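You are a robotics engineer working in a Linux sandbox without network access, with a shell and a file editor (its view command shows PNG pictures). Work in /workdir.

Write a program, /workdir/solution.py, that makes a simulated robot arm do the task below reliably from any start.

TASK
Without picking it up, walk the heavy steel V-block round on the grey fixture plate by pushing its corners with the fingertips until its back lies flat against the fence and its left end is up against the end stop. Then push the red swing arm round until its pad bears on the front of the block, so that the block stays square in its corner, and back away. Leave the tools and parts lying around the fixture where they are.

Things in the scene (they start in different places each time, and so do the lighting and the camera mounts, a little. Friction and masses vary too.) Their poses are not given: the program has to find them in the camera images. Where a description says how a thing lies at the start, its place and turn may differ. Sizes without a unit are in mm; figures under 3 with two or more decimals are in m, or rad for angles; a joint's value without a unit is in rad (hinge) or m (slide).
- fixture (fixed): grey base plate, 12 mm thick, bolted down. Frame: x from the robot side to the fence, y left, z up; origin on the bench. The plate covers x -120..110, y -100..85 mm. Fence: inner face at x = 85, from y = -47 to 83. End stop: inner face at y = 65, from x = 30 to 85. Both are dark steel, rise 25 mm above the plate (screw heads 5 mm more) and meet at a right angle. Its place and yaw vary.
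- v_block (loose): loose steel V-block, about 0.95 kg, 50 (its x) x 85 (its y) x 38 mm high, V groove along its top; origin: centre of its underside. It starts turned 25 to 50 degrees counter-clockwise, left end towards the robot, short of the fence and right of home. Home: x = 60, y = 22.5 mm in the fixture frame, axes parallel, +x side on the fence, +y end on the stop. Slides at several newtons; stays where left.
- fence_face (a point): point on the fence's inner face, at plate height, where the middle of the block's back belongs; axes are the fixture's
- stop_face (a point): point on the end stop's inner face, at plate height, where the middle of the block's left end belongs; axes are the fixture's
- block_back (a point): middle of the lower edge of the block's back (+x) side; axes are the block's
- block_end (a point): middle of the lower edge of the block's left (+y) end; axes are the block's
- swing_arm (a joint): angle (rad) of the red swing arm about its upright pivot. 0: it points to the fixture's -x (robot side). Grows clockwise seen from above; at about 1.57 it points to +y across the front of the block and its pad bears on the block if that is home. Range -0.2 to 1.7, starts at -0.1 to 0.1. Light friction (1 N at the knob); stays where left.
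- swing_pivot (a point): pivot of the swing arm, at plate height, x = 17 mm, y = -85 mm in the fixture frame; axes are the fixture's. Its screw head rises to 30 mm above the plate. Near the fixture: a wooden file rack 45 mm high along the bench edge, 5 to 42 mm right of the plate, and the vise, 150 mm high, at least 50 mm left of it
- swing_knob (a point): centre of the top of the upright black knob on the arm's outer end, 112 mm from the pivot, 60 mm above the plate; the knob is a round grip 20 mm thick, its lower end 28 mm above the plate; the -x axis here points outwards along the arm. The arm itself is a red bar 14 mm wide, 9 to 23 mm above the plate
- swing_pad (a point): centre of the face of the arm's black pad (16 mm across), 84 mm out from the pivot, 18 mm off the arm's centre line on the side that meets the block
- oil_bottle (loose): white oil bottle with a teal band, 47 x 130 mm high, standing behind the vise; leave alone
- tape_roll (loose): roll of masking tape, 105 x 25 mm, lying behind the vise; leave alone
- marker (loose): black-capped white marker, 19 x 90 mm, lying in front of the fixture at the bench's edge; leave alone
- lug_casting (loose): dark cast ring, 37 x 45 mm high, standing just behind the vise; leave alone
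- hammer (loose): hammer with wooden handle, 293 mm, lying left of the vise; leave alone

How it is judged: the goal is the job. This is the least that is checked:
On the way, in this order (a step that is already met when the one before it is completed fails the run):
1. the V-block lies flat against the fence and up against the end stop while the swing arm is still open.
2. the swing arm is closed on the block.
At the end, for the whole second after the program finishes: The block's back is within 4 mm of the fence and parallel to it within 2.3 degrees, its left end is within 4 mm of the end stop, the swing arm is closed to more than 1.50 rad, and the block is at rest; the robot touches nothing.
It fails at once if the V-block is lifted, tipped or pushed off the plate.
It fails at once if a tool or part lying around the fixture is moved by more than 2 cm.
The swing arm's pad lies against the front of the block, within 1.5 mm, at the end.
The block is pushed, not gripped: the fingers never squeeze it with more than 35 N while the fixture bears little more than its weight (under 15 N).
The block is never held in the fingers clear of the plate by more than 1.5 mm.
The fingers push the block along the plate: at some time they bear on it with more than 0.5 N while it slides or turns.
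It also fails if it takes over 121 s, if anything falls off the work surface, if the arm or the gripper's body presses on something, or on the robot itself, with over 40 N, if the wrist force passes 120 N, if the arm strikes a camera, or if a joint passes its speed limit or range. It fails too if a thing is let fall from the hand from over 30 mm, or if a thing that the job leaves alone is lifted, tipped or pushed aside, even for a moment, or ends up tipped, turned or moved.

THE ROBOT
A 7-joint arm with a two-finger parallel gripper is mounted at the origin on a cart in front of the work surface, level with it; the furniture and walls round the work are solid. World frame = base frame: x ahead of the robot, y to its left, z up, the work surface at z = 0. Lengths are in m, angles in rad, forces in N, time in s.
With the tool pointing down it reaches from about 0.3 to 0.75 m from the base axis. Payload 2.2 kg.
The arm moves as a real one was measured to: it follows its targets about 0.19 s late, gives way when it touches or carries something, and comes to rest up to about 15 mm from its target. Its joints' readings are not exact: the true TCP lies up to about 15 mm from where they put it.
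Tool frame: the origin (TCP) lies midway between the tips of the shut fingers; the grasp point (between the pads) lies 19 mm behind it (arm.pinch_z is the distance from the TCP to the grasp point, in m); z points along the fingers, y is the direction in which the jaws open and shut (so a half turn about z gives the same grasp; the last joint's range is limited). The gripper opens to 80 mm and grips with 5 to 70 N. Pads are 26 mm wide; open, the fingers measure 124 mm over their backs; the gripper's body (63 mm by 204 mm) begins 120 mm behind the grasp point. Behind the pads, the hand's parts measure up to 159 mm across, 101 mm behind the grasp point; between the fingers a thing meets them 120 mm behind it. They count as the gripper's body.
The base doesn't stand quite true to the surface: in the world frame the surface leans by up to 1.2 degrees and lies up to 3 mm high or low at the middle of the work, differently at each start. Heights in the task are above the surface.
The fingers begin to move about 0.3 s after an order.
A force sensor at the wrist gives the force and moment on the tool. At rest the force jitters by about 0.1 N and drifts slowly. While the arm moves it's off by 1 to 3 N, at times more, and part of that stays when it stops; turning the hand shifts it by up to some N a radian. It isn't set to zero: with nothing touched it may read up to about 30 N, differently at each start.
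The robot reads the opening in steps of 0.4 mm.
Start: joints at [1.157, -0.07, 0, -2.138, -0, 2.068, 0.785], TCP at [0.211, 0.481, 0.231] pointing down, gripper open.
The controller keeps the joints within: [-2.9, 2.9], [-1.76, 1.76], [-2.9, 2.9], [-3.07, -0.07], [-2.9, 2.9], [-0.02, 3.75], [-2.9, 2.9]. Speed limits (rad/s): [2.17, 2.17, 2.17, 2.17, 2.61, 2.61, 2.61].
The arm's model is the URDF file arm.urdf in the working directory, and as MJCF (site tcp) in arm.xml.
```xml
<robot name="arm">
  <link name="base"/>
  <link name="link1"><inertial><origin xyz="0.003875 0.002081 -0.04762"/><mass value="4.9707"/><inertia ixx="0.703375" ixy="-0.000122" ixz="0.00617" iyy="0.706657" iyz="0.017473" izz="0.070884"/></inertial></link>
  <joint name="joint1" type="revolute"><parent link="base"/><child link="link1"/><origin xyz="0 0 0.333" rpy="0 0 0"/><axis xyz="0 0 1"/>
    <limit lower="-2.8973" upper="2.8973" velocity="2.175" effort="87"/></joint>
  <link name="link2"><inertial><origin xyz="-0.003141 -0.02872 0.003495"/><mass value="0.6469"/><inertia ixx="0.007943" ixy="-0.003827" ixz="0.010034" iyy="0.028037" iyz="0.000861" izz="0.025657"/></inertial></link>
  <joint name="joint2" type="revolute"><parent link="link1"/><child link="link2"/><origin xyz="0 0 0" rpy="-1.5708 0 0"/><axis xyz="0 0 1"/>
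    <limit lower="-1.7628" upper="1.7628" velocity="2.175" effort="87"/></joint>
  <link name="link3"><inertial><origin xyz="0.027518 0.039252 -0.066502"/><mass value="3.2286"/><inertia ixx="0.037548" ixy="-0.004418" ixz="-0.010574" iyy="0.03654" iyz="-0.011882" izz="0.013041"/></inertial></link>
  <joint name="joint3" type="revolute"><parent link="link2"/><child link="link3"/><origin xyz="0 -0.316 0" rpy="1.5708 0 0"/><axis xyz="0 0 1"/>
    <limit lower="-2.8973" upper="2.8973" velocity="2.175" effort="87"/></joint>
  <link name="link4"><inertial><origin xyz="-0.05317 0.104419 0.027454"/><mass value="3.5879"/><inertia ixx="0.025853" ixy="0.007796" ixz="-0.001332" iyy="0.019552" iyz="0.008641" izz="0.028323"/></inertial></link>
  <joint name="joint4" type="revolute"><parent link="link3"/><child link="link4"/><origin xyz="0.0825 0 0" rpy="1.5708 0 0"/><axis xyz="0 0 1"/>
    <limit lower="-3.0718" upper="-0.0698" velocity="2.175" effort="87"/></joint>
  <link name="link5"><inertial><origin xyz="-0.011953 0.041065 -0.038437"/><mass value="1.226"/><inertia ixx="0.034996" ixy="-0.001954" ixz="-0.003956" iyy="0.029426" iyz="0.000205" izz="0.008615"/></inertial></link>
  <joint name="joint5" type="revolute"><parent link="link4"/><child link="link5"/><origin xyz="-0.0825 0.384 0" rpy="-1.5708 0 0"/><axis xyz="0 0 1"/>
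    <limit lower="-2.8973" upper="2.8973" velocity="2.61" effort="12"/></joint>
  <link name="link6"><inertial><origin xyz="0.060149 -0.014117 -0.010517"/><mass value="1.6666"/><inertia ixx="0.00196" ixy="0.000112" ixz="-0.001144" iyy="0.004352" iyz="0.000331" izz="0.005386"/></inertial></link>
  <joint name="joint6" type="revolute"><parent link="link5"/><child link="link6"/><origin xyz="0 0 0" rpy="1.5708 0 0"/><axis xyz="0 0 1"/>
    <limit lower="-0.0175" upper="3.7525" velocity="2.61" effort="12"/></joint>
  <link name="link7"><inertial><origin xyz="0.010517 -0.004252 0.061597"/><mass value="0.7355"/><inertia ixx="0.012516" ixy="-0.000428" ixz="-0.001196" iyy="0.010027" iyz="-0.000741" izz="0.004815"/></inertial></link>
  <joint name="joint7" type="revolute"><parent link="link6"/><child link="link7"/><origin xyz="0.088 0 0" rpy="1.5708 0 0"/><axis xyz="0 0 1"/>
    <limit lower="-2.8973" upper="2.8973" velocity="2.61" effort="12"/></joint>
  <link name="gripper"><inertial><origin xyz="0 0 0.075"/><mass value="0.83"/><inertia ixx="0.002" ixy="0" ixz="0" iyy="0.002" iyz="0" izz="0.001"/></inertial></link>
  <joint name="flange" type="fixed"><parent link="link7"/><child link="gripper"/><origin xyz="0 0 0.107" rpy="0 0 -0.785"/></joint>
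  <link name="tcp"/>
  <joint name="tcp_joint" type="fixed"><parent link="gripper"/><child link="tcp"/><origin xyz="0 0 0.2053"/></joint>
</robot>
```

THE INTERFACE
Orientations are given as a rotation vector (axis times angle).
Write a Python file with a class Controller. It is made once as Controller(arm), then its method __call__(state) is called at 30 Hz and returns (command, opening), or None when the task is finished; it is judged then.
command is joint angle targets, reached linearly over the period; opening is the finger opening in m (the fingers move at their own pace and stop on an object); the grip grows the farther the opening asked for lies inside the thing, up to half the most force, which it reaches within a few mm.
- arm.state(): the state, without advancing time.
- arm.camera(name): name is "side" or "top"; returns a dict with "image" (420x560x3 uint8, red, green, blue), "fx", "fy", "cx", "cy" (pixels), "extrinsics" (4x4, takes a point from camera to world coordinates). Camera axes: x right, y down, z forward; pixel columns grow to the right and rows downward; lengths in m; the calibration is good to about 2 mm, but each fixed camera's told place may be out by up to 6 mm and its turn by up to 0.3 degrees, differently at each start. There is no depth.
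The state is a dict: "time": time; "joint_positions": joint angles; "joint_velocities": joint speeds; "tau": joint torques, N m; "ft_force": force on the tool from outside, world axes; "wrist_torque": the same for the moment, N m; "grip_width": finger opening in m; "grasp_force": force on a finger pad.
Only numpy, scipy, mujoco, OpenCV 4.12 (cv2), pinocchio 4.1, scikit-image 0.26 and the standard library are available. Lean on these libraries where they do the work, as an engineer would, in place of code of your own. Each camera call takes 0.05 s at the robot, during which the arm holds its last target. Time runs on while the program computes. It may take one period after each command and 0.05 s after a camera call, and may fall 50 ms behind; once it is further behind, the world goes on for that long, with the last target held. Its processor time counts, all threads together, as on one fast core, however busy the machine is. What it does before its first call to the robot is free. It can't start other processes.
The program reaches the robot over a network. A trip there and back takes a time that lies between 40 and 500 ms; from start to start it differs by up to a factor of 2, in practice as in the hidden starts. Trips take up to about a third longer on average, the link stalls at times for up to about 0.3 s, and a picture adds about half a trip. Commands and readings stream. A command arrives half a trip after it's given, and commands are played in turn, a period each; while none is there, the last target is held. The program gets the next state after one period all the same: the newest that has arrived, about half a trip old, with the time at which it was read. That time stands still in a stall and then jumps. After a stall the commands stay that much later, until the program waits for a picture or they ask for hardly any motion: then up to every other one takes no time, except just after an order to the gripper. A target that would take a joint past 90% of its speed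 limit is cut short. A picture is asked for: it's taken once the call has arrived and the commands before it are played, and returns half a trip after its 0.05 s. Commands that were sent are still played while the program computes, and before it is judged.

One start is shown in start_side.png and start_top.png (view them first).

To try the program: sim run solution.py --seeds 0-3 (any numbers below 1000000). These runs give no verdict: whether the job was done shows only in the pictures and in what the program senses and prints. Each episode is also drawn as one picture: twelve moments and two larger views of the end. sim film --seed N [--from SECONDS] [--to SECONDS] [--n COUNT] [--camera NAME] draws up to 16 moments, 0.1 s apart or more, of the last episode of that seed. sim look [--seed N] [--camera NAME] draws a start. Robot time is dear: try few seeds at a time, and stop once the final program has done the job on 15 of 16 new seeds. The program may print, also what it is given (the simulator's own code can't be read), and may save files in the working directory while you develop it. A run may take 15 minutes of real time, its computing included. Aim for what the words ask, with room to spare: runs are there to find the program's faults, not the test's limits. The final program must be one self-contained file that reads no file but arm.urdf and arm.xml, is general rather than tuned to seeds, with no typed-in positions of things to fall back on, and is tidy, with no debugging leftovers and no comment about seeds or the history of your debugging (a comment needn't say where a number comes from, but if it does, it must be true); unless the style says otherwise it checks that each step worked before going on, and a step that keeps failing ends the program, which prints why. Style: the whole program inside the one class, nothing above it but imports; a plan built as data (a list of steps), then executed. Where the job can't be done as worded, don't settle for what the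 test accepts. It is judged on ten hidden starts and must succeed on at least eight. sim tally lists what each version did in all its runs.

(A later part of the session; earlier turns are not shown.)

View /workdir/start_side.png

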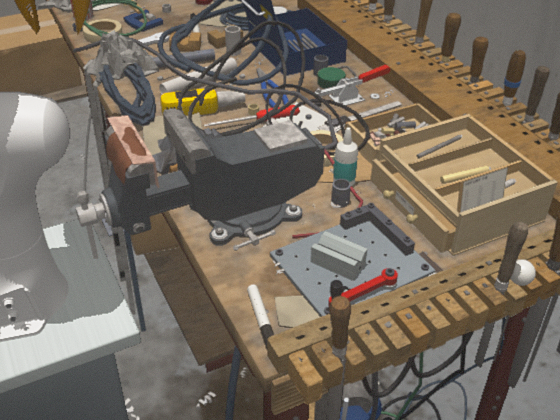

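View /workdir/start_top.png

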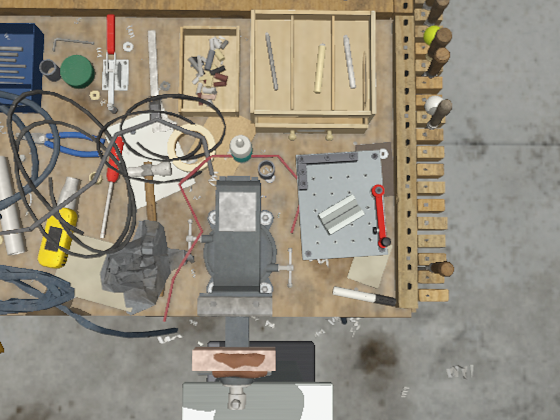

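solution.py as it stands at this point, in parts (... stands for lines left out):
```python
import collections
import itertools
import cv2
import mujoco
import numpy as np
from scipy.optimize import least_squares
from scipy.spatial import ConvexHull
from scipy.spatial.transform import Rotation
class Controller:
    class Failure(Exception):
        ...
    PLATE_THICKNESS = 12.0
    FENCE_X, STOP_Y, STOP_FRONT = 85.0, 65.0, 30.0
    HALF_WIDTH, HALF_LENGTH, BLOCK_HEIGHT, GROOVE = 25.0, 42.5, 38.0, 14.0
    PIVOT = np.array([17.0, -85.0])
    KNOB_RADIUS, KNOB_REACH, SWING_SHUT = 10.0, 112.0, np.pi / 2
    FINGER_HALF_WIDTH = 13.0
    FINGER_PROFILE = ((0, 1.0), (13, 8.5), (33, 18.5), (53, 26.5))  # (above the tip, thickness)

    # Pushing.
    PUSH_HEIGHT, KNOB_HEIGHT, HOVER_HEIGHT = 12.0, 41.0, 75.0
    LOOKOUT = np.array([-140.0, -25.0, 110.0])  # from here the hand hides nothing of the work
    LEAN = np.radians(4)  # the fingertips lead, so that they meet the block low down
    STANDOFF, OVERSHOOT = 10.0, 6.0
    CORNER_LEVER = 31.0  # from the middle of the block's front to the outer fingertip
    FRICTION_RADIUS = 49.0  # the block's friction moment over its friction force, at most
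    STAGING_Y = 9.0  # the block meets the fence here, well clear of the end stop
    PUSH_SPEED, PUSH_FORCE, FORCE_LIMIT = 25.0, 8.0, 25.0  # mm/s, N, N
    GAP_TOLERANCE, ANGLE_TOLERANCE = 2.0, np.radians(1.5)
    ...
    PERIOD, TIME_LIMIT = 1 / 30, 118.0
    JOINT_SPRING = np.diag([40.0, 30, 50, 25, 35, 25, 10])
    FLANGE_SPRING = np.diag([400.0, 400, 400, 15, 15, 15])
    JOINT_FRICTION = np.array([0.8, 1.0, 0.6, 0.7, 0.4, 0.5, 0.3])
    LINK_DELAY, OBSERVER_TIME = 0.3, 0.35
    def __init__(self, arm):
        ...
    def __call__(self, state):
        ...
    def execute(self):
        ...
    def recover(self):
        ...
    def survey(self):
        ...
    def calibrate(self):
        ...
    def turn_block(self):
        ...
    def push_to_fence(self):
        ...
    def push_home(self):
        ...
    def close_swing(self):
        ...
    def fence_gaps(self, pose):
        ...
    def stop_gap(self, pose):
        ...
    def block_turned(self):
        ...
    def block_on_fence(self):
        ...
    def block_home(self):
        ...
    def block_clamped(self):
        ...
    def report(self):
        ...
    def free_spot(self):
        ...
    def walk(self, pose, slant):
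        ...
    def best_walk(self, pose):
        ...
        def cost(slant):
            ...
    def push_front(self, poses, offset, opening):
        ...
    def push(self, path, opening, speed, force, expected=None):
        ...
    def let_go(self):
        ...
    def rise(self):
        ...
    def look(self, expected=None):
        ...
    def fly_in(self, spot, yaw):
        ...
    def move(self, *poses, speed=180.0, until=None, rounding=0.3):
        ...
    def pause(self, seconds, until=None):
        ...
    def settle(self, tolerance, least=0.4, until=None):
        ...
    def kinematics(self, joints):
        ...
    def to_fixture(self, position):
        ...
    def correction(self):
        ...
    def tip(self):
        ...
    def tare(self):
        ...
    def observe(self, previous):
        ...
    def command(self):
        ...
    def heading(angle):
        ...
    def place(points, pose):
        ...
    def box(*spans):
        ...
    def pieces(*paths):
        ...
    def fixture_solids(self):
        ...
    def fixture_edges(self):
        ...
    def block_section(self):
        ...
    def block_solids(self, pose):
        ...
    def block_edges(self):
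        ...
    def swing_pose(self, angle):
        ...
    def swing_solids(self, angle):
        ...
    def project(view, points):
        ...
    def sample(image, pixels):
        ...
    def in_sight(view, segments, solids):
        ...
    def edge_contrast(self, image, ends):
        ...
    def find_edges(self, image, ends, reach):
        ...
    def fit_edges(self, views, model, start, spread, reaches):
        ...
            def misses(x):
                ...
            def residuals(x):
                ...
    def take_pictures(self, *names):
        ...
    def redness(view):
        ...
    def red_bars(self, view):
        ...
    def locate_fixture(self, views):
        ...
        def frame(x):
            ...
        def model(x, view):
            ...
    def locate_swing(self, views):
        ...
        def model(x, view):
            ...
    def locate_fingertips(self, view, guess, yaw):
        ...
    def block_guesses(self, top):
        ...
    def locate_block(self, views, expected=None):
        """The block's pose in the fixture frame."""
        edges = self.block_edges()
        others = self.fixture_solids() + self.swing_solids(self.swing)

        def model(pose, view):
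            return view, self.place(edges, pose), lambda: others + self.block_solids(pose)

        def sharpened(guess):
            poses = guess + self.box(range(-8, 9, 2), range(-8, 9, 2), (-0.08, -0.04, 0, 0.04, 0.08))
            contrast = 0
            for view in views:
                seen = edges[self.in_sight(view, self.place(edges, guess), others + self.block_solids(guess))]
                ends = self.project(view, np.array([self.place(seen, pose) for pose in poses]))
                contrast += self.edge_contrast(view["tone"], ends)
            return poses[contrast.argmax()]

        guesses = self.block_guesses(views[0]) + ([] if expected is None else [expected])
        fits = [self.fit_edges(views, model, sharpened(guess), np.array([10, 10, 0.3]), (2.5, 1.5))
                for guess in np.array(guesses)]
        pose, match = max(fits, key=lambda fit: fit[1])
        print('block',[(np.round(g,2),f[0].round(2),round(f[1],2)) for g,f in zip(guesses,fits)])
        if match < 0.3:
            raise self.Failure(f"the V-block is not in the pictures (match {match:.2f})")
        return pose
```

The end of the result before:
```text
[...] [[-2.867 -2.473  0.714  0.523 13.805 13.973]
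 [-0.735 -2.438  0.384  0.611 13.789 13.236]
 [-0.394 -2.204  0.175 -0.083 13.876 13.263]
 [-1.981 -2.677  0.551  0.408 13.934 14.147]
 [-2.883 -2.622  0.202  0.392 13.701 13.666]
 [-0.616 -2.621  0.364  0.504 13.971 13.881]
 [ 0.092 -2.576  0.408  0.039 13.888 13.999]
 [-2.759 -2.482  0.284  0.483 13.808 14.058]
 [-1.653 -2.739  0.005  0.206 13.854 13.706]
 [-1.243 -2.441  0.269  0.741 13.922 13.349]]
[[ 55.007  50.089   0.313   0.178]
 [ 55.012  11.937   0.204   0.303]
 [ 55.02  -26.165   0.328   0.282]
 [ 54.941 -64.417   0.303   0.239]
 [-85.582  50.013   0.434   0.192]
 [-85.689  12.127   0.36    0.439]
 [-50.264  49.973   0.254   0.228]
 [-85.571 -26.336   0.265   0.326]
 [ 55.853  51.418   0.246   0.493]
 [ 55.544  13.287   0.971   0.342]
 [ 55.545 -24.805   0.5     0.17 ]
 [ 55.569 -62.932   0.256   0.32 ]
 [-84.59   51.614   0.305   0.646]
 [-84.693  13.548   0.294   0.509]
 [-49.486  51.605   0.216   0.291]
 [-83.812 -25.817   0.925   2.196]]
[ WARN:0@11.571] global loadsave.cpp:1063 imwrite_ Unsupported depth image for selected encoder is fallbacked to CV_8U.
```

```bash
cd /workdir; sed -i 's/HOVER_HEIGHT = 12.0, 41.0/HOVER_HEIGHT = 15.0, 41.0/; s/if match < 0.3:/if match < 0.4:/' solution.py
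cat > dev/mock.py <<'E'
import sys,numpy as np,mujoco,collections,io,contextlib,os
sys.path.insert(0,'.');from solution import Controller
np.set_printoptions(suppress=True,linewidth=200,precision=2)
def run(seed,**kw):
    r=np.random.default_rng(seed);U=r.uniform
    P=dict(mu=U(.3,.65),muf=U(.5,1.1),trip=U(.15,.4),b=(U(-30,-5),U(-20,6),np.radians(U(25,50))),sw=U(-.1,.1),fs=U(.7,1.3));P.update(kw)
    fx=np.array([U(.49,.55),U(-.165,-.125),.012]);yaw=U(-.1,.1)
    x=open('arm.xml').read()
    def fing(s):
        v=' '.join(f'{a*1e-3} {s*t*1e-3} {-z*1e-3}' for z,th in Controller.FINGER_PROFILE for a in(-13,13) for t in(0,th));return v
    x=x.replace('<worldbody>',f'<option timestep="0.002" cone="elliptic" impratio="5" integrator="implicitfast" noslip_iterations="2"/><asset><mesh name="f1" vertex="{fing(1)}"/><mesh name="f2" vertex="{fing(-1)}"/></asset><worldbody>')
    x=x.replace('<site name="tcp"',''.join(f'<geom name="f{k}" type="mesh" mesh="f{k}" pos="0 0 .2053" mass="0" contype="2" conaffinity="1" friction="{P["muf"]}" priority="1"/>' for k in(1,2))+'<site name="tcp"')
    c,s=np.cos(yaw),np.sin(yaw);R=np.array([[c,-s,0],[s,c,0],[0,0,1]]);bp=fx+R@[P['b'][0]*1e-3,P['b'][1]*1e-3,0]
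    x=x.replace('</worldbody>',f'''<body pos="{fx[0]} {fx[1]} {fx[2]}" euler="0 0 {yaw}"><geom type="box" size=".115 .0925 .006" pos="-.005 -.0075 -.006" friction="{P['mu']}"/>
<geom type="box" size=".009 .065 .0125" pos=".094 .018 .0125" friction="{P['mu']}"/><geom type="box" size=".0275 .009 .0125" pos=".0575 .074 .0125" friction="{P['mu']}"/>
<geom name="rack" type="box" size=".2 .02 .0225" pos="0 -.125 .0105"/>
<body pos=".017 -.085 0"><joint name="sw" axis="0 0 -1" frictionloss=".11" damping=".01" armature=".001"/><geom name="bar" type="box" size=".068 .007 .007" pos="-.055 0 .016"/><geom name="knob" type="capsule" size=".01 .006" pos="-.112 0 .044"/><geom name="pad" type="box" size=".008 .005 .006" pos="-.084 .013 .016" friction=".5"/></body></body>
<body name="blk" pos="{bp[0]} {bp[1]} {bp[2]}" euler="0 0 {yaw+P['b'][2]}"><freejoint/><geom name="blk" type="box" size=".025 .0425 .019" pos="0 0 .019" mass=".95" friction="{P['mu']}"/></body></worldbody>''')
    m=mujoco.MjModel.from_xml_string(x);d=mujoco.MjData(m);m.dof_frictionloss[:7]=Controller.JOINT_FRICTION*P['fs']*U(.8,1.2,7);m.dof_solimp[:8]=[.999,.9999,.001,.5,2]
    bias=U(-1,1,7)*[.6,.9,.4,.8,.2,.3,.05];qo=U(-1,1,7)*.008
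    q0=np.array([1.157,-.07,0,-2.138,0,2.068,.785]);d.qpos[:7]=q0;d.qpos[7]=P['sw'];mujoco.mj_forward(m,d)
    g1,g2=m.geom('f1').id,m.geom('f2').id;gp=m.geom_pos[[g1,g2]].copy();m.geom_sameframe[:]=0
    gb=m.body('gripper').id;S=dict(t=q0+qo,p=q0+qo,op=0,k=0,peak=0,tilt=0);queue=collections.deque();hist=[];f0=U(-10,10,3);touch=collections.Counter();log=[]
    half=round(P['trip']/2*30)
    def blk():
        p=(d.xpos[m.body('blk').id]-fx)@R*1e3;M=R.T@d.xmat[m.body('blk').id].reshape(3,3);return np.r_[p[:2],np.arctan2(M[1,0],M[0,0])]
    def tip(): return (d.site_xpos[0]-fx)@R*1e3
    def tick():
        S['p']=S['t']
        if queue and queue[0][0]<=S['k']: _,S['t'],o=queue.popleft();S['op']=o
        m.geom_pos[g1]=gp[0]+[0,S['op']/2,0];m.geom_pos[g2]=gp[1]-[0,S['op']/2,0]
        S['k']+=1;F=np.zeros(3);J=np.zeros((6,7+7));mujoco.mj_jacBody(m,d,J[:3],J[3:],gb);J=J[:,:7]
        K=Controller.JOINT_SPRING+J.T@Controller.FLANGE_SPRING@J;D=np.diag([4,6,5,5,3,2,1.])+J.T@np.diag([37,37,37,2,2,2.])@J
        n=round(S['k']/30/.002-d.time/.002)
        for i in range(n):
            tau=K@(S['p']+(S['t']-S['p'])*(i+1)/n-d.qpos[:7]-qo)-D@d.qvel[:7]+d.qfrc_bias[:7]
            d.qfrc_applied[:7]=tau-bias;mujoco.mj_step(m,d)
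        for i in range(d.ncon):
            ct=d.contact[i]
            if ct.geom1 in(g1,g2) or ct.geom2 in(g1,g2):
                f=np.zeros(6);mujoco.mj_contactForce(m,d,i,f);sg=1 if ct.geom2 in(g1,g2) else -1;F+=sg*ct.frame.reshape(3,3).T@f[:3];touch[m.geom(ct.geom1 if sg>0 else ct.geom2).name]+=1
        S['peak']=max(S['peak'],np.linalg.norm(F));S['tilt']=max(S['tilt'],np.degrees(np.arccos(min(1,d.xmat[m.body('blk').id][8]))));S['v']=max(S.get('v',0),np.abs(d.qvel[:7]).max())
        hist.append(dict(time=d.time,joint_positions=d.qpos[:7]+qo,joint_velocities=d.qvel[:7]+r.normal(0,.0015,7),tau=tau,ft_force=F+f0+r.normal(0,.15,3)+.7*np.sin(d.qpos[[1,6,3]]*2)))
        log.append((d.time,tip(),None if C.goal is None else C.goal.copy(),F,blk(),d.qpos[7]))
    class M(Controller):
        def take_pictures(s,*n):
            for _ in n:
                for i in range(round((P['trip']*1.5+.05)*30)):tick()
            return [None]*len(n)
        def locate_fixture(s,v):
            s.fixture=np.eye(4);s.fixture[:3,:3]=R;s.fixture[:3,3]=fx*1e3+U(-5,5,3);T=np.eye(4);T[:3,3]=[500,780,-880];s.camera_poses['side']=T
        def locate_swing(s,v): return d.qpos[7]+r.normal(0,.005)
        def locate_block(s,v,e=None):
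            for i in range(24):tick()
            return blk()+r.normal(0,[.4,.4,.005])
        def locate_fingertips(s,v,g,y): return tip()[:2]+r.normal(0,1,2)
    C=M(None);tick();buf=io.StringIO()
    with contextlib.redirect_stdout(buf):
        while d.time<130:
            o=C(hist[max(0,len(hist)-1-half)])
            if o is None:break
            queue.append((S['k']+half,*o));tick()
    b=blk();ok=max(C.fence_gaps(b))<2 and C.stop_gap(b)<2 and d.qpos[7]>1.555
    return ok,f"{seed} {'OK' if ok else 'FAIL'} t={d.time:.0f} gaps {C.fence_gaps(b)} {C.stop_gap(b):.1f} sw {d.qpos[7]:.3f} peak {S['peak']:.1f} tilt {S['tilt']:.1f} v {S['v']:.1f} looks {buf.getvalue().count('push end')} {[k for k in touch]} mu {P['mu']:.2f} {P['muf']:.2f} b {np.array(P['b'])}",buf.getvalue(),log
if __name__=='__main__':
    if len(sys.argv)==2:
        ok,s,t,log=run(int(sys.argv[1]));print(s);print(t)
        for tt,p,g,F,b,sw in log[::12]:
            if g is not None: print(f'{tt:.1f}',p.round(1),(p-g[:3]).round(1),F.round(1),b,round(sw,2))
    else:
        from multiprocessing import Pool
        for ok,s,t,l in Pool(4).map(run,range(int(sys.argv[1]),int(sys.argv[2]))): print(s); ok or print(t)
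E
export OMP_NUM_THREADS=1; time python dev/mock.py 1
```

```text
1 OK t=66 gaps [ 0.   -0.06] 0.3 sw 1.571 peak 18.2 tilt 0.1 v 1.4 looks 4 ['', 'blk', 'knob'] mu 0.48 1.07 b [ -6.28 -11.89   0.62]
  1.4 s  find the fixture: done; block 70.9 mm from the fence, 42.5 mm from the stop, turned 35.2 deg; swing arm at 0.069 rad
hand error [ 8.5 -0.   3.2] [-90. -15.] [-2.1  0.3  6.1]
 11.6 s  calibrate the hand: done; block 70.9 mm from the fence, 42.5 mm from the stop, turned 35.2 deg; swing arm at 0.069 rad
plan [ -6.34 -12.22   0.62] [38.08  3.74  0.  ]
push end [-7.4  2.1  6.4] [-1.6  2.6  0.9]
22.4 block 26.6 mm from the fence, 17.5 mm from the stop, turned -1.6 deg; swing arm at 0.063 rad
 23.9 s  turn the block: done; block 26.6 mm from the fence, 17.5 mm from the stop, turned -1.6 deg; swing arm at 0.063 rad
plan [33.39  4.99 -0.03] [66.    4.93  0.  ]
push end [-7.2 -1.1  7.5] [-2.8 -0.5  2.3]
35.0 block 0.6 mm from the fence, 16.2 mm from the stop, turned 0.2 deg; swing arm at 0.069 rad
 36.5 s  push the block to the fence: done; block 0.6 mm from the fence, 16.2 mm from the stop, turned 0.2 deg; swing arm at 0.069 rad
push end [-1.4 -9.5  3.1] [ 0.  -5.5  2.3]
48.3 block 0.5 mm from the fence, 0.2 mm from the stop, turned -0.5 deg; swing arm at 0.061 rad
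 49.8 s  push the block to the end stop: done; block 0.5 mm from the fence, 0.2 mm from the stop, turned -0.5 deg; swing arm at 0.061 rad
push end [-5.1  0.5  3.1] [-1.8  1.1  1.1]
64.8 block 0.0 mm from the fence, -0.4 mm from the stop, turned -0.3 deg; swing arm at 1.568 rad
 66.3 s  close the swing arm: done; block 0.0 mm from the fence, -0.4 mm from the stop, turned -0.3 deg; swing arm at 1.568 rad

1.6 [-278.8  659.6  219.1] [5.1 2.6 2.1] [0. 0. 0.] [ -6.28 -11.89   0.62] 0.07
2.0 [-280.2  658.5  237.7] [ -0.2  15.  -27.5] [0. 0. 0.] [ -6.28 -11.89   0.62] 0.07
2.4 [-262.5  613.9  294.6] [-8.4 60.3 -5.4] [0. 0. 0.] [ -6.28 -11.89   0.62] 0.07
2.8 [-225.6  494.6  306.5] [-8.1 67.9  6.5] [0. 0. 0.] [ -6.28 -11.89   0.62] 0.07
3.2 [-192.3  363.3  306. ] [-11.4  63.4   6. ] [0. 0. 0.] [ -6.28 -11.89   0.62] 0.07
3.6 [-158.4  233.9  305.4] [-14.1  60.8   5.4] [0. 0. 0.] [ -6.28 -11.89   0.62] 0.07
4.0 [-126.5  106.1  304.9] [-17.9  56.8   8. ] [0. 0. 0.] [ -6.28 -11.89   0.62] 0.07
4.4 [-97.6   1.9 279.8] [-7.  14.6 50.5] [0. 0. 0.] [ -6.28 -11.89   0.62] 0.07
4.8 [-84.6 -22.1 174.6] [ 5.4 -7.1 60.9] [0. 0. 0.] [ -6.28 -11.89   0.62] 0.07
5.2 [-87.1 -20.2  85.5] [ 2.9 -5.2 10.5] [0. 0. 0.] [ -6.28 -11.89   0.62] 0.07
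5.6 [-86.  -20.7  75.2] [ 4.  -5.7  2.2] [0. 0. 0.] [ -6.28 -11.89   0.62] 0.07
6.0 [-83.4 -21.4  63.7] [ 6.6 -6.4 35.4] [0. 0. 0.] [ -6.28 -11.89   0.62] 0.07
6.4 [-86.4 -18.8  26. ] [ 3.6 -3.8  0. ] [0. 0. 0.] [ -6.28 -11.89   0.62] 0.07
6.8 [-83.8 -19.3  27.5] [ 6.2 -4.3  1.5] [0. 0. 0.] [ -6.28 -11.89   0.62] 0.07
7.2 [-81.9 -19.9  28.7] [ 8.1 -4.9  2.7] [0. 0. 0.] [ -6.28 -11.89   0.62] 0.07
7.6 [-81.5 -20.1  29. ] [ 8.5 -5.1  3.2] [0. 0. 0.] [ -6.28 -11.89   0.62] 0.07
8.0 [-81.5 -19.1  28.8] [ 8.5 -4.1  8.2] [0. 0. 0.] [ -6.28 -11.89   0.62] 0.07
8.4 [-84.2 -16.9  26.4] [ 5.8 -1.9 12.2] [0. 0. 0.] [ -6.28 -11.89   0.62] 0.07
8.8 [-86.9 -14.8  17.3] [3.1 0.2 9.5] [0. 0. 0.] [ -6.28 -11.89   0.62] 0.07
9.2 [-85.  -15.4   9.1] [ 5.  -0.4  7.6] [0. 0. 0.] [ -6.28 -11.89   0.62] 0.07
9.6 [-84.2 -15.5   2.2] [ 5.8 -0.5  7.1] [0. 0. 0.] [ -6.28 -11.89   0.62] 0.07
10.0 [-84.1 -15.4  -0. ] [ 5.9 -0.4  9.2] [-2.9  0.4  8.5] [ -6.28 -11.89   0.62] 0.07
10.4 [-84.1 -15.4   0. ] [ 5.9 -0.4  9.2] [-2.1  0.4  6.4] [ -6.28 -11.89   0.62] 0.07
10.8 [-84.1 -15.4   0. ] [ 5.9 -0.4  9.2] [-2.   0.4  5.7] [ -6.28 -11.89   0.62] 0.07
11.2 [-85.1 -15.    1.4] [ -3.6   0.  -16.6] [0. 0. 0.] [ -6.28 -11.89   0.62] 0.07
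11.6 [-86.5 -14.5  54.6] [ -4.9   0.5 -19.1] [0. 0. 0.] [ -6.28 -11.89   0.62] 0.07
12.0 [-84.2 -15.5  81.3] [-15.8   4.2   6.3] [0. 0. 0.] [ -6.28 -11.89   0.62] 0.07
12.4 [-60.4 -23.1  74.2] [-3.3  0.5 -0.8] [0. 0. 0.] [ -6.28 -11.89   0.62] 0.07
12.8 [-58.9 -25.4  73.6] [-1.8 -1.8 -1.2] [0. 0. 0.] [ -6.28 -11.89   0.62] 0.07
13.2 [-59.8 -24.5  71.7] [-2.7 -1.  13.2] [0. 0. 0.] [ -6.28 -11.89   0.62] 0.07
13.6 [-63.  -23.7  49.4] [-5.9 -0.1 12.9] [0. 0. 0.] [ -6.28 -11.89   0.62] 0.07
14.0 [-60.4 -22.1  26.9] [-3.4  1.5 10.1] [0. 0. 0.] [ -6.28 -11.89   0.62] 0.07
14.4 [-61.2 -22.2  13.7] [-4.1  1.3 -1.3] [0. 0. 0.] [ -6.28 -11.89   0.62] 0.07
14.8 [-61.  -22.4  13.7] [-5.5  0.1 -1.3] [0. 0. 0.] [ -6.28 -11.89   0.62] 0.07
15.2 [-52.3 -22.5  17.4] [-4.2 -6.2  2.4] [0. 0. 0.] [ -6.28 -11.89   0.62] 0.07
15.6 [-49.6 -17.3  16.2] [-7.3 -9.1  1.2] [-5.7 -1.5  5.3] [ -6.27 -11.87   0.62] 0.07
16.0 [-44.8 -11.3  16.7] [ -8.9 -10.7   1.7] [-6.6 -4.6  8.6] [-1.19 -9.56  0.52] 0.07
16.4 [-35.3   0.5  17.5] [-6.6 -5.9  2.5] [-4.6 -3.5  5.6] [ 7.2  -4.54  0.36] 0.07
16.8 [-29.5   8.4  17.7] [-8.6 -4.2  2.7] [-3.2 -3.8  2.3] [12.29 -1.11  0.26] 0.07
17.2 [-22.9  16.1  17.2] [-10.4  -1.9   2.2] [-2.7 -0.  -2.8] [17.88  1.99  0.17] 0.07
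17.6 [-14.7  22.   16.9] [-11.1  -0.7   1.9] [-7.4 -2.6  8. ] [24.64  3.95  0.07] 0.07
18.0 [-7.9 26.1 16.6] [-8.   2.4  1.6] [-6.4 -1.7  5.8] [29.9   5.07  0.  ] 0.07
18.4 [-7.4 26.4 16.3] [-7.5  2.7  1.3] [-6.9 -1.1  6.3] [30.34  5.15 -0.01] 0.07
18.8 [-7.  26.5 16.3] [-7.1  2.8  1.3] [-7.1 -0.6  6.4] [30.66  5.15 -0.01] 0.07
19.2 [-6.  26.6 16.2] [-6.1  2.8  1.2] [-7.5  0.2  6.7] [31.51  5.1  -0.02] 0.07
19.6 [-4.9 26.5 16.1] [-5.   2.8  1.1] [-7.5  0.8  6.5] [32.52  4.97 -0.02] 0.07
20.0 [-4.4 26.4 16.1] [-4.5  2.7  1.1] [-7.4  1.   6.4] [32.96  4.89 -0.02] 0.07
20.4 [-4.6 26.4 15.3] [0.2 1.1 0.3] [0. 0. 0.] [33.13  4.86 -0.03] 0.07
20.8 [-12.9  28.7  15.9] [-4.4  2.4 -3.1] [0. 0. 0.] [33.13  4.86 -0.03] 0.07
21.2 [-14.7  30.6  39.2] [ -6.2   4.3 -31.8] [0. 0. 0.] [33.13  4.86 -0.03] 0.07
21.6 [-10.2  27.   81.8] [15.2  7.2  2.3] [0. 0. 0.] [33.13  4.86 -0.03] 0.07
22.0 [-56.6   7.3  83.6] [ 33.3  12.7 -13.1] [0. 0. 0.] [33.13  4.86 -0.03] 0.07
22.4 [-122.4  -18.1  104.4] [16.7  6.5 -5.4] [0. 0. 0.] [33.13  4.86 -0.03] 0.07
22.8 [-146.   -25.1  111.7] [-6.  -0.1  1.7] [0. 0. 0.] [33.13  4.86 -0.03] 0.07
23.2 [-146.3  -25.   111.5] [-6.3  0.   1.5] [0. 0. 0.] [33.13  4.86 -0.03] 0.07
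23.6 [-146.3  -25.   111.5] [-6.3  0.   1.5] [0. 0. 0.] [33.13  4.86 -0.03] 0.07
24.0 [-146.3  -25.   111.5] [-6.3  0.   1.5] [0. 0. 0.] [33.13  4.86 -0.03] 0.07
24.4 [-130.6  -19.8  107.8] [-35.5  -6.   10.4] [0. 0. 0.] [33.13  4.86 -0.03] 0.07
24.8 [-66.7  -0.1  89.2] [-37.6  -2.9  10.1] [0. 0. 0.] [33.13  4.86 -0.03] 0.07
25.2 [-19.3  10.8  73.4] [-4.7  4.4 -1.6] [0. 0. 0.] [33.13  4.86 -0.03] 0.07
25.6 [-16.6   8.3  72.9] [-2.   2.  -2.1] [0. 0. 0.] [33.13  4.86 -0.03] 0.07
26.0 [-16.5   8.3  73. ] [-1.9  1.9 -2. ] [0. 0. 0.] [33.13  4.86 -0.03] 0.07
26.4 [-16.5   8.3  73. ] [-1.9  1.9 -2. ] [0. 0. 0.] [33.13  4.86 -0.03] 0.07
26.8 [-16.3   7.9  73.4] [-1.8  1.5  9.4] [0. 0. 0.] [33.13  4.86 -0.03] 0.07
27.2 [-21.7   8.6  59.5] [-7.1  2.3 17.5] [0. 0. 0.] [33.13  4.86 -0.03] 0.07
27.6 [-20.9   7.5  33.2] [-6.4  1.2 12.9] [0. 0. 0.] [33.13  4.86 -0.03] 0.07
28.0 [-21.2   7.1  14.9] [-6.6  0.7 -0.1] [0. 0. 0.] [33.13  4.86 -0.03] 0.07
28.4 [-18.    5.7  15.5] [-3.7 -0.7  0.5] [0. 0. 0.] [33.13  4.86 -0.03] 0.07
28.8 [-12.2   3.9  16.7] [-5.9 -2.1  1.7] [0. 0. 0.] [33.13  4.86 -0.03] 0.07
29.2 [-5.   4.  16.4] [-8.5 -0.9  1.4] [-2.8 -1.2  2.1] [33.13  4.86 -0.03] 0.07
29.6 [-4.1  3.8 16.7] [-17.6  -1.1   1.7] [-5.5  0.   4.5] [33.84  4.89 -0.01] 0.07
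30.0 [ 7.1  3.6 17.8] [-16.4  -1.3   2.8] [-11.6  -0.9  12.4] [45.08  5.13  0.  ] 0.07
30.4 [21.3  4.1 18.3] [-6.7 -0.8  3.3] [-8.4 -0.5  8.5] [59.24  5.68  0.  ] 0.07
30.8 [22.1  4.2 18.1] [-5.9 -0.7  3.1] [-7.5 -0.6  6.6] [60.02  5.71  0.  ] 0.07
31.2 [22.1  4.2 18. ] [-5.9 -0.7  3. ] [-7.9 -1.   7.2] [60.02  5.71  0.  ] 0.07
31.6 [22.2  4.3 17.9] [-5.8 -0.6  2.9] [-7.6 -1.   7.3] [60.01  5.71  0.  ] 0.07
32.0 [22.2  4.4 17.8] [-5.8 -0.5  2.8] [-7.5 -1.1  7.4] [59.99  5.71  0.  ] 0.07
32.4 [22.2  4.4 17.6] [-5.8 -0.5  2.6] [-7.2 -1.   7.4] [60.01  5.74  0.  ] 0.07
32.8 [22.   4.4 17.5] [-1.9 -0.3  2.5] [-1.2 -0.2  1.2] [60.02  5.75 -0.  ] 0.07
33.2 [15.1  3.2 16.2] [-3.2 -1.3  0.5] [0. 0. 0.] [60.01  5.75 -0.  ] 0.07
33.6 [10.7  4.4 29.9] [ -7.6  -0.1 -35.1] [0. 0. 0.] [60.01  5.75 -0.  ] 0.07
34.0 [17.3  2.1 82.4] [ 8.6 -0.6  5.2] [0. 0. 0.] [60.01  5.75 -0.  ] 0.07
34.4 [-19.5  -2.7  79.8] [ 37.2   6.8 -11.8] [0. 0. 0.] [60.01  5.75 -0.  ] 0.07
34.8 [-90.7 -19.7  98.5] [33.8  2.5 -8. ] [0. 0. 0.] [60.    5.75 -0.  ] 0.07
35.2 [-144.   -28.5  111.4] [-4.  -3.5  1.4] [0. 0. 0.] [60.    5.75 -0.  ] 0.07
35.6 [-146.9  -27.6  112.2] [-6.9 -2.6  2.2] [0. 0. 0.] [60.    5.75 -0.  ] 0.07
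36.0 [-146.9  -27.6  112.2] [-6.9 -2.6  2.2] [0. 0. 0.] [60.    5.75 -0.  ] 0.07
36.4 [-146.9  -27.6  112.2] [-6.9 -2.6  2.2] [0. 0. 0.] [60.    5.75 -0.  ] 0.07
36.8 [-145.7  -27.8  111.9] [-23.8   0.4   5.2] [0. 0. 0.] [60.    5.75 -0.  ] 0.07
37.2 [-94.3 -31.2 103.9] [-41.6   9.2   9.6] [0. 0. 0.] [60.    5.75 -0.  ] 0.07
37.6 [-29.5 -44.5  91.3] [-46.5   8.2   9.7] [0. 0. 0.] [60.    5.75 -0.  ] 0.07
38.0 [ 35.1 -57.5  79.4] [-18.5   1.7   4.4] [0. 0. 0.] [60.    5.75 -0.  ] 0.07
38.4 [ 51.1 -62.2  73.6] [-2.4 -3.  -1.4] [0. 0. 0.] [60.    5.75 -0.  ] 0.07
38.8 [ 51.6 -62.4  74.1] [-1.9 -3.2 -0.9] [0. 0. 0.] [60.    5.75 -0.  ] 0.07
39.2 [ 51.6 -62.4  74.1] [-1.9 -3.2 -0.9] [0. 0. 0.] [60.    5.75 -0.  ] 0.07
39.6 [ 51.5 -62.2  74.1] [-2.  -3.   3.4] [0. 0. 0.] [60.    5.75 -0.  ] 0.07
40.0 [ 48.  -60.3  63.8] [-5.6 -1.1 14.4] [0. 0. 0.] [60.    5.75 -0.  ] 0.07
40.4 [ 46.1 -59.6  41.3] [-7.4 -0.4 13.9] [0. 0. 0.] [60.    5.75 -0.  ] 0.07
40.8 [ 46.  -59.7  18.3] [-7.5 -0.5  3.3] [0. 0. 0.] [60.    5.75 -0.  ] 0.07
41.2 [ 48.7 -59.8  15. ] [-4.8 -0.6 -0. ] [0. 0. 0.] [60.    5.75 -0.  ] 0.07
41.6 [ 50.4 -59.6  15.5] [-3.1 -3.8  0.5] [0. 0. 0.] [60.    5.75 -0.  ] 0.07
42.0 [ 53.4 -54.2  16.6] [-0.3 -5.4  1.6] [0. 0. 0.] [60.    5.75 -0.  ] 0.07
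42.4 [ 54.5 -49.6  16.7] [-0.2 -7.8  1.7] [ 0.7 -3.3 -0.7] [60.   5.8 -0. ] 0.07
42.8 [ 53.2 -46.2  17. ] [ -2.5 -11.3   2. ] [ 0.1 -5.7  3.3] [59.37  9.15 -0.01] 0.07
43.2 [ 52.4 -35.1  17.8] [-4.4 -6.9  2.8] [-0.6 -5.3  1.5] [58.91 20.16 -0.03] 0.07
43.6 [ 52.6 -33.1  17.8] [-4.4 -6.1  2.8] [-1.1 -7.4  2.1] [59.02 22.08 -0.02] 0.07
44.0 [ 52.8 -33.1  17.8] [-4.2 -6.1  2.8] [-1.6 -8.9  3. ] [59.02 22.07 -0.02] 0.07
44.4 [ 53.  -33.   17.8] [-4.  -6.   2.8] [-1.9 -9.4  3.4] [59.06 22.08 -0.02] 0.07
44.8 [ 53.2 -33.   17.7] [-3.8 -6.   2.7] [-1.7 -9.3  3.3] [59.17 22.13 -0.02] 0.07
45.2 [ 53.4 -33.   17.7] [-3.6 -6.   2.7] [-1.5 -9.2  3.2] [59.24 22.16 -0.02] 0.07
45.6 [ 53.6 -33.   17.7] [-3.4 -6.   2.7] [-1.2 -9.2  2.9] [59.27 22.17 -0.02] 0.07
46.0 [ 53.5 -33.5  17. ] [-3.5  2.5  2. ] [0. 0. 0.] [59.28 22.16 -0.02] 0.07
46.4 [ 53.1 -46.6  12.8] [-3.9 -7.2 -6.2] [0. 0. 0.] [59.27 22.15 -0.02] 0.07
46.8 [ 52.2 -45.7  39.6] [ -4.8  -6.2 -31.4] [0. 0. 0.] [59.27 22.14 -0.02] 0.07
47.2 [ 52.4 -42.9  82.1] [13.7 -4.7  3.9] [0. 0. 0.] [59.28 22.13 -0.02] 0.07
47.6 [ 10.1 -38.9  78.5] [ 41.5  -6.  -12.2] [0. 0. 0.] [59.28 22.13 -0.02] 0.07
48.0 [-64.2 -35.4  95.9] [37.9 -7.6 -7.3] [0. 0. 0.] [59.28 22.12 -0.02] 0.07
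48.4 [-133.6  -29.7  108.1] [ 6.4 -4.7 -1.9] [0. 0. 0.] [59.28 22.12 -0.02] 0.07
48.8 [-148.5  -26.4  113.2] [-8.5 -1.4  3.2] [0. 0. 0.] [59.28 22.12 -0.02] 0.07
49.2 [-148.5  -26.4  113.1] [-8.5 -1.4  3.1] [0. 0. 0.] [59.28 22.11 -0.02] 0.07
49.6 [-148.5  -26.4  113.1] [-8.5 -1.4  3.1] [0. 0. 0.] [59.28 22.11 -0.02] 0.07
50.0 [-148.5  -26.4  113.1] [-10.2   1.9   4.5] [0. 0. 0.] [59.29 22.11 -0.02] 0.07
50.4 [-133.9  -49.5  103.6] [-21.7  31.   16.1] [0. 0. 0.] [59.29 22.11 -0.02] 0.07
50.8 [-109.7 -107.4   77.7] [-12.9   3.7   2.7] [0. 0. 0.] [59.29 22.11 -0.02] 0.07
51.2 [-101.8 -116.8   72.1] [-5.  -5.7 -2.9] [0. 0. 0.] [59.29 22.11 -0.02] 0.07
51.6 [-101.6 -116.8   72.2] [-4.8 -5.7 -2.8] [0. 0. 0.] [59.29 22.1  -0.02] 0.07
52.0 [ -99.9 -115.2   73. ] [-3.1 -4.1 -2. ] [0. 0. 0.] [59.29 22.1  -0.02] 0.07
52.4 [ -98.7 -114.8   75. ] [-1.9 -3.7  4.3] [0. 0. 0.] [59.29 22.1  -0.02] 0.07
52.8 [-105.9 -108.3   66. ] [-9.1  2.9 16.6] [0. 0. 0.] [59.29 22.1  -0.02] 0.07
53.2 [-105.  -108.6   45.1] [-8.2  2.6  4.1] [0. 0. 0.] [59.29 22.1  -0.02] 0.07
53.6 [-103.4 -109.7   41.3] [-6.6  1.4  0.3] [0. 0. 0.] [59.29 22.1  -0.02] 0.07
54.0 [-100.7 -111.7   41.5] [-4.  -1.6  0.5] [0. 0. 0.] [59.29 22.1  -0.02] 0.07
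54.4 [ -93.6 -102.9   42.3] [ 2.9 -3.7  1.3] [0. 0. 0.] [59.29 22.1  -0.02] 0.07
54.8 [-95.3 -95.6  43.1] [ 2.  -8.4  2.1] [ 0.6 -1.1 -0. ] [59.29 22.1  -0.02] 0.11
55.2 [-97.8 -83.1  42.9] [-0.9 -7.9  1.9] [ 1.1 -1.1  0.1] [59.29 22.1  -0.02] 0.21
55.6 [-97.  -71.3  42.9] [-1.8 -8.   1.9] [ 1.4 -1.3  0.5] [59.29 22.1  -0.02] 0.31
56.0 [-95.9 -59.2  42.2] [-3.6 -7.4  1.2] [0. 0. 0.] [59.29 22.1  -0.02] 0.42
56.4 [-96.  -46.2  40.2] [-7.7 -5.8 -0.8] [ 0.  -1.1  0.2] [59.29 22.1  -0.02] 0.52
56.8 [-91.5 -35.   40.2] [-8.5 -5.3 -0.8] [-0.5 -0.8 -0.1] [59.29 22.1  -0.02] 0.63
57.2 [-85.9 -24.1  40.2] [-9.3 -4.6 -0.8] [-0.3 -1.  -0.9] [59.29 22.1  -0.02] 0.73
57.6 [-76.4 -14.4  40.3] [-7.1 -4.4 -0.7] [-1.5 -0.1  0.2] [59.29 22.1  -0.02] 0.84
58.0 [-69.2  -6.3  40.4] [-8.3 -4.9 -0.6] [-0.8 -0.6 -1. ] [59.29 22.1  -0.02] 0.94
58.4 [-60.2   2.1  41.1] [-8.5 -4.2  0.1] [-0.9 -0.6 -1.1] [59.29 22.1  -0.02] 1.04
58.8 [-50.5   9.7  41.4] [-8.7 -3.3  0.4] [-1.  -0.4 -1. ] [59.29 22.1  -0.02] 1.15
59.2 [-40.3  16.1  41.7] [-9.  -2.5  0.7] [-1.  -0.3 -1. ] [59.29 22.09 -0.02] 1.25
59.6 [-29.6  21.5  41.8] [-9.5 -1.6  0.8] [-1.1 -0.1 -0.9] [59.29 22.09 -0.02] 1.35
60.0 [-18.3  25.6  42.1] [-9.7 -0.8  1.1] [-1.1  0.2 -0.8] [59.29 22.09 -0.02] 1.46
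60.4 [-6.9 28.3 42.4] [-6.9  0.3  1.4] [-3.2 -0.5  1.2] [59.3  22.09 -0.02] 1.56
60.8 [-6.6 28.7 42.5] [-6.7  0.7  1.5] [-3.6  0.7  1.2] [59.36 22.1  -0.01] 1.56
61.2 [-6.1 28.8 42.5] [-6.2  0.7  1.5] [-4.3  0.9  1.8] [59.55 22.1  -0.01] 1.56
61.6 [-5.5 28.9 42.5] [-5.5  0.8  1.5] [-4.9  1.2  2.4] [59.85 22.16 -0.01] 1.57
62.0 [-5.1 28.9 42.4] [-5.1  0.9  1.4] [-5.   1.2  2.7] [60.04 22.2  -0.  ] 1.57
62.4 [-4.9 29.  42.4] [-4.9  0.9  1.4] [-5.2 -0.5  2.9] [60.08 22.19 -0.  ] 1.57
62.8 [-4.9 29.  42.4] [-3.5  0.6  1.4] [-3.8 -0.4  3.7] [60.09 22.2  -0.  ] 1.57
63.2 [-9.1 30.2 41.4] [-0.4  0.6  0.4] [0. 0. 0.] [60.05 22.2  -0.  ] 1.57
63.6 [-14.9  31.2  49.5] [ -6.2   1.6 -22.1] [0. 0. 0.] [60.04 22.2  -0.  ] 1.57
64.0 [-13.2  28.2  80.2] [17.1  7.5 -0.5] [0. 0. 0.] [60.03 22.2  -0.  ] 1.57
64.4 [-62.1   4.8  86.1] [ 32.7  11.  -11.9] [0. 0. 0.] [60.03 22.2  -0.  ] 1.57
64.8 [-125.7  -21.4  105.4] [14.   3.5 -4.6] [0. 0. 0.] [60.03 22.2  -0.  ] 1.57
65.2 [-146.   -26.   112.2] [-6.  -1.   2.2] [0. 0. 0.] [60.03 22.2  -0.  ] 1.57
65.6 [-146.   -25.5  112. ] [-6.  -0.5  2. ] [0. 0. 0.] [60.03 22.2  -0.  ] 1.57
66.0 [-146.   -25.5  112. ] [-6.  -0.5  2. ] [0. 0. 0.] [60.03 22.2  -0.  ] 1.57

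real	0m3.581s
user	0m3.521s
sys	0m0.060s
```

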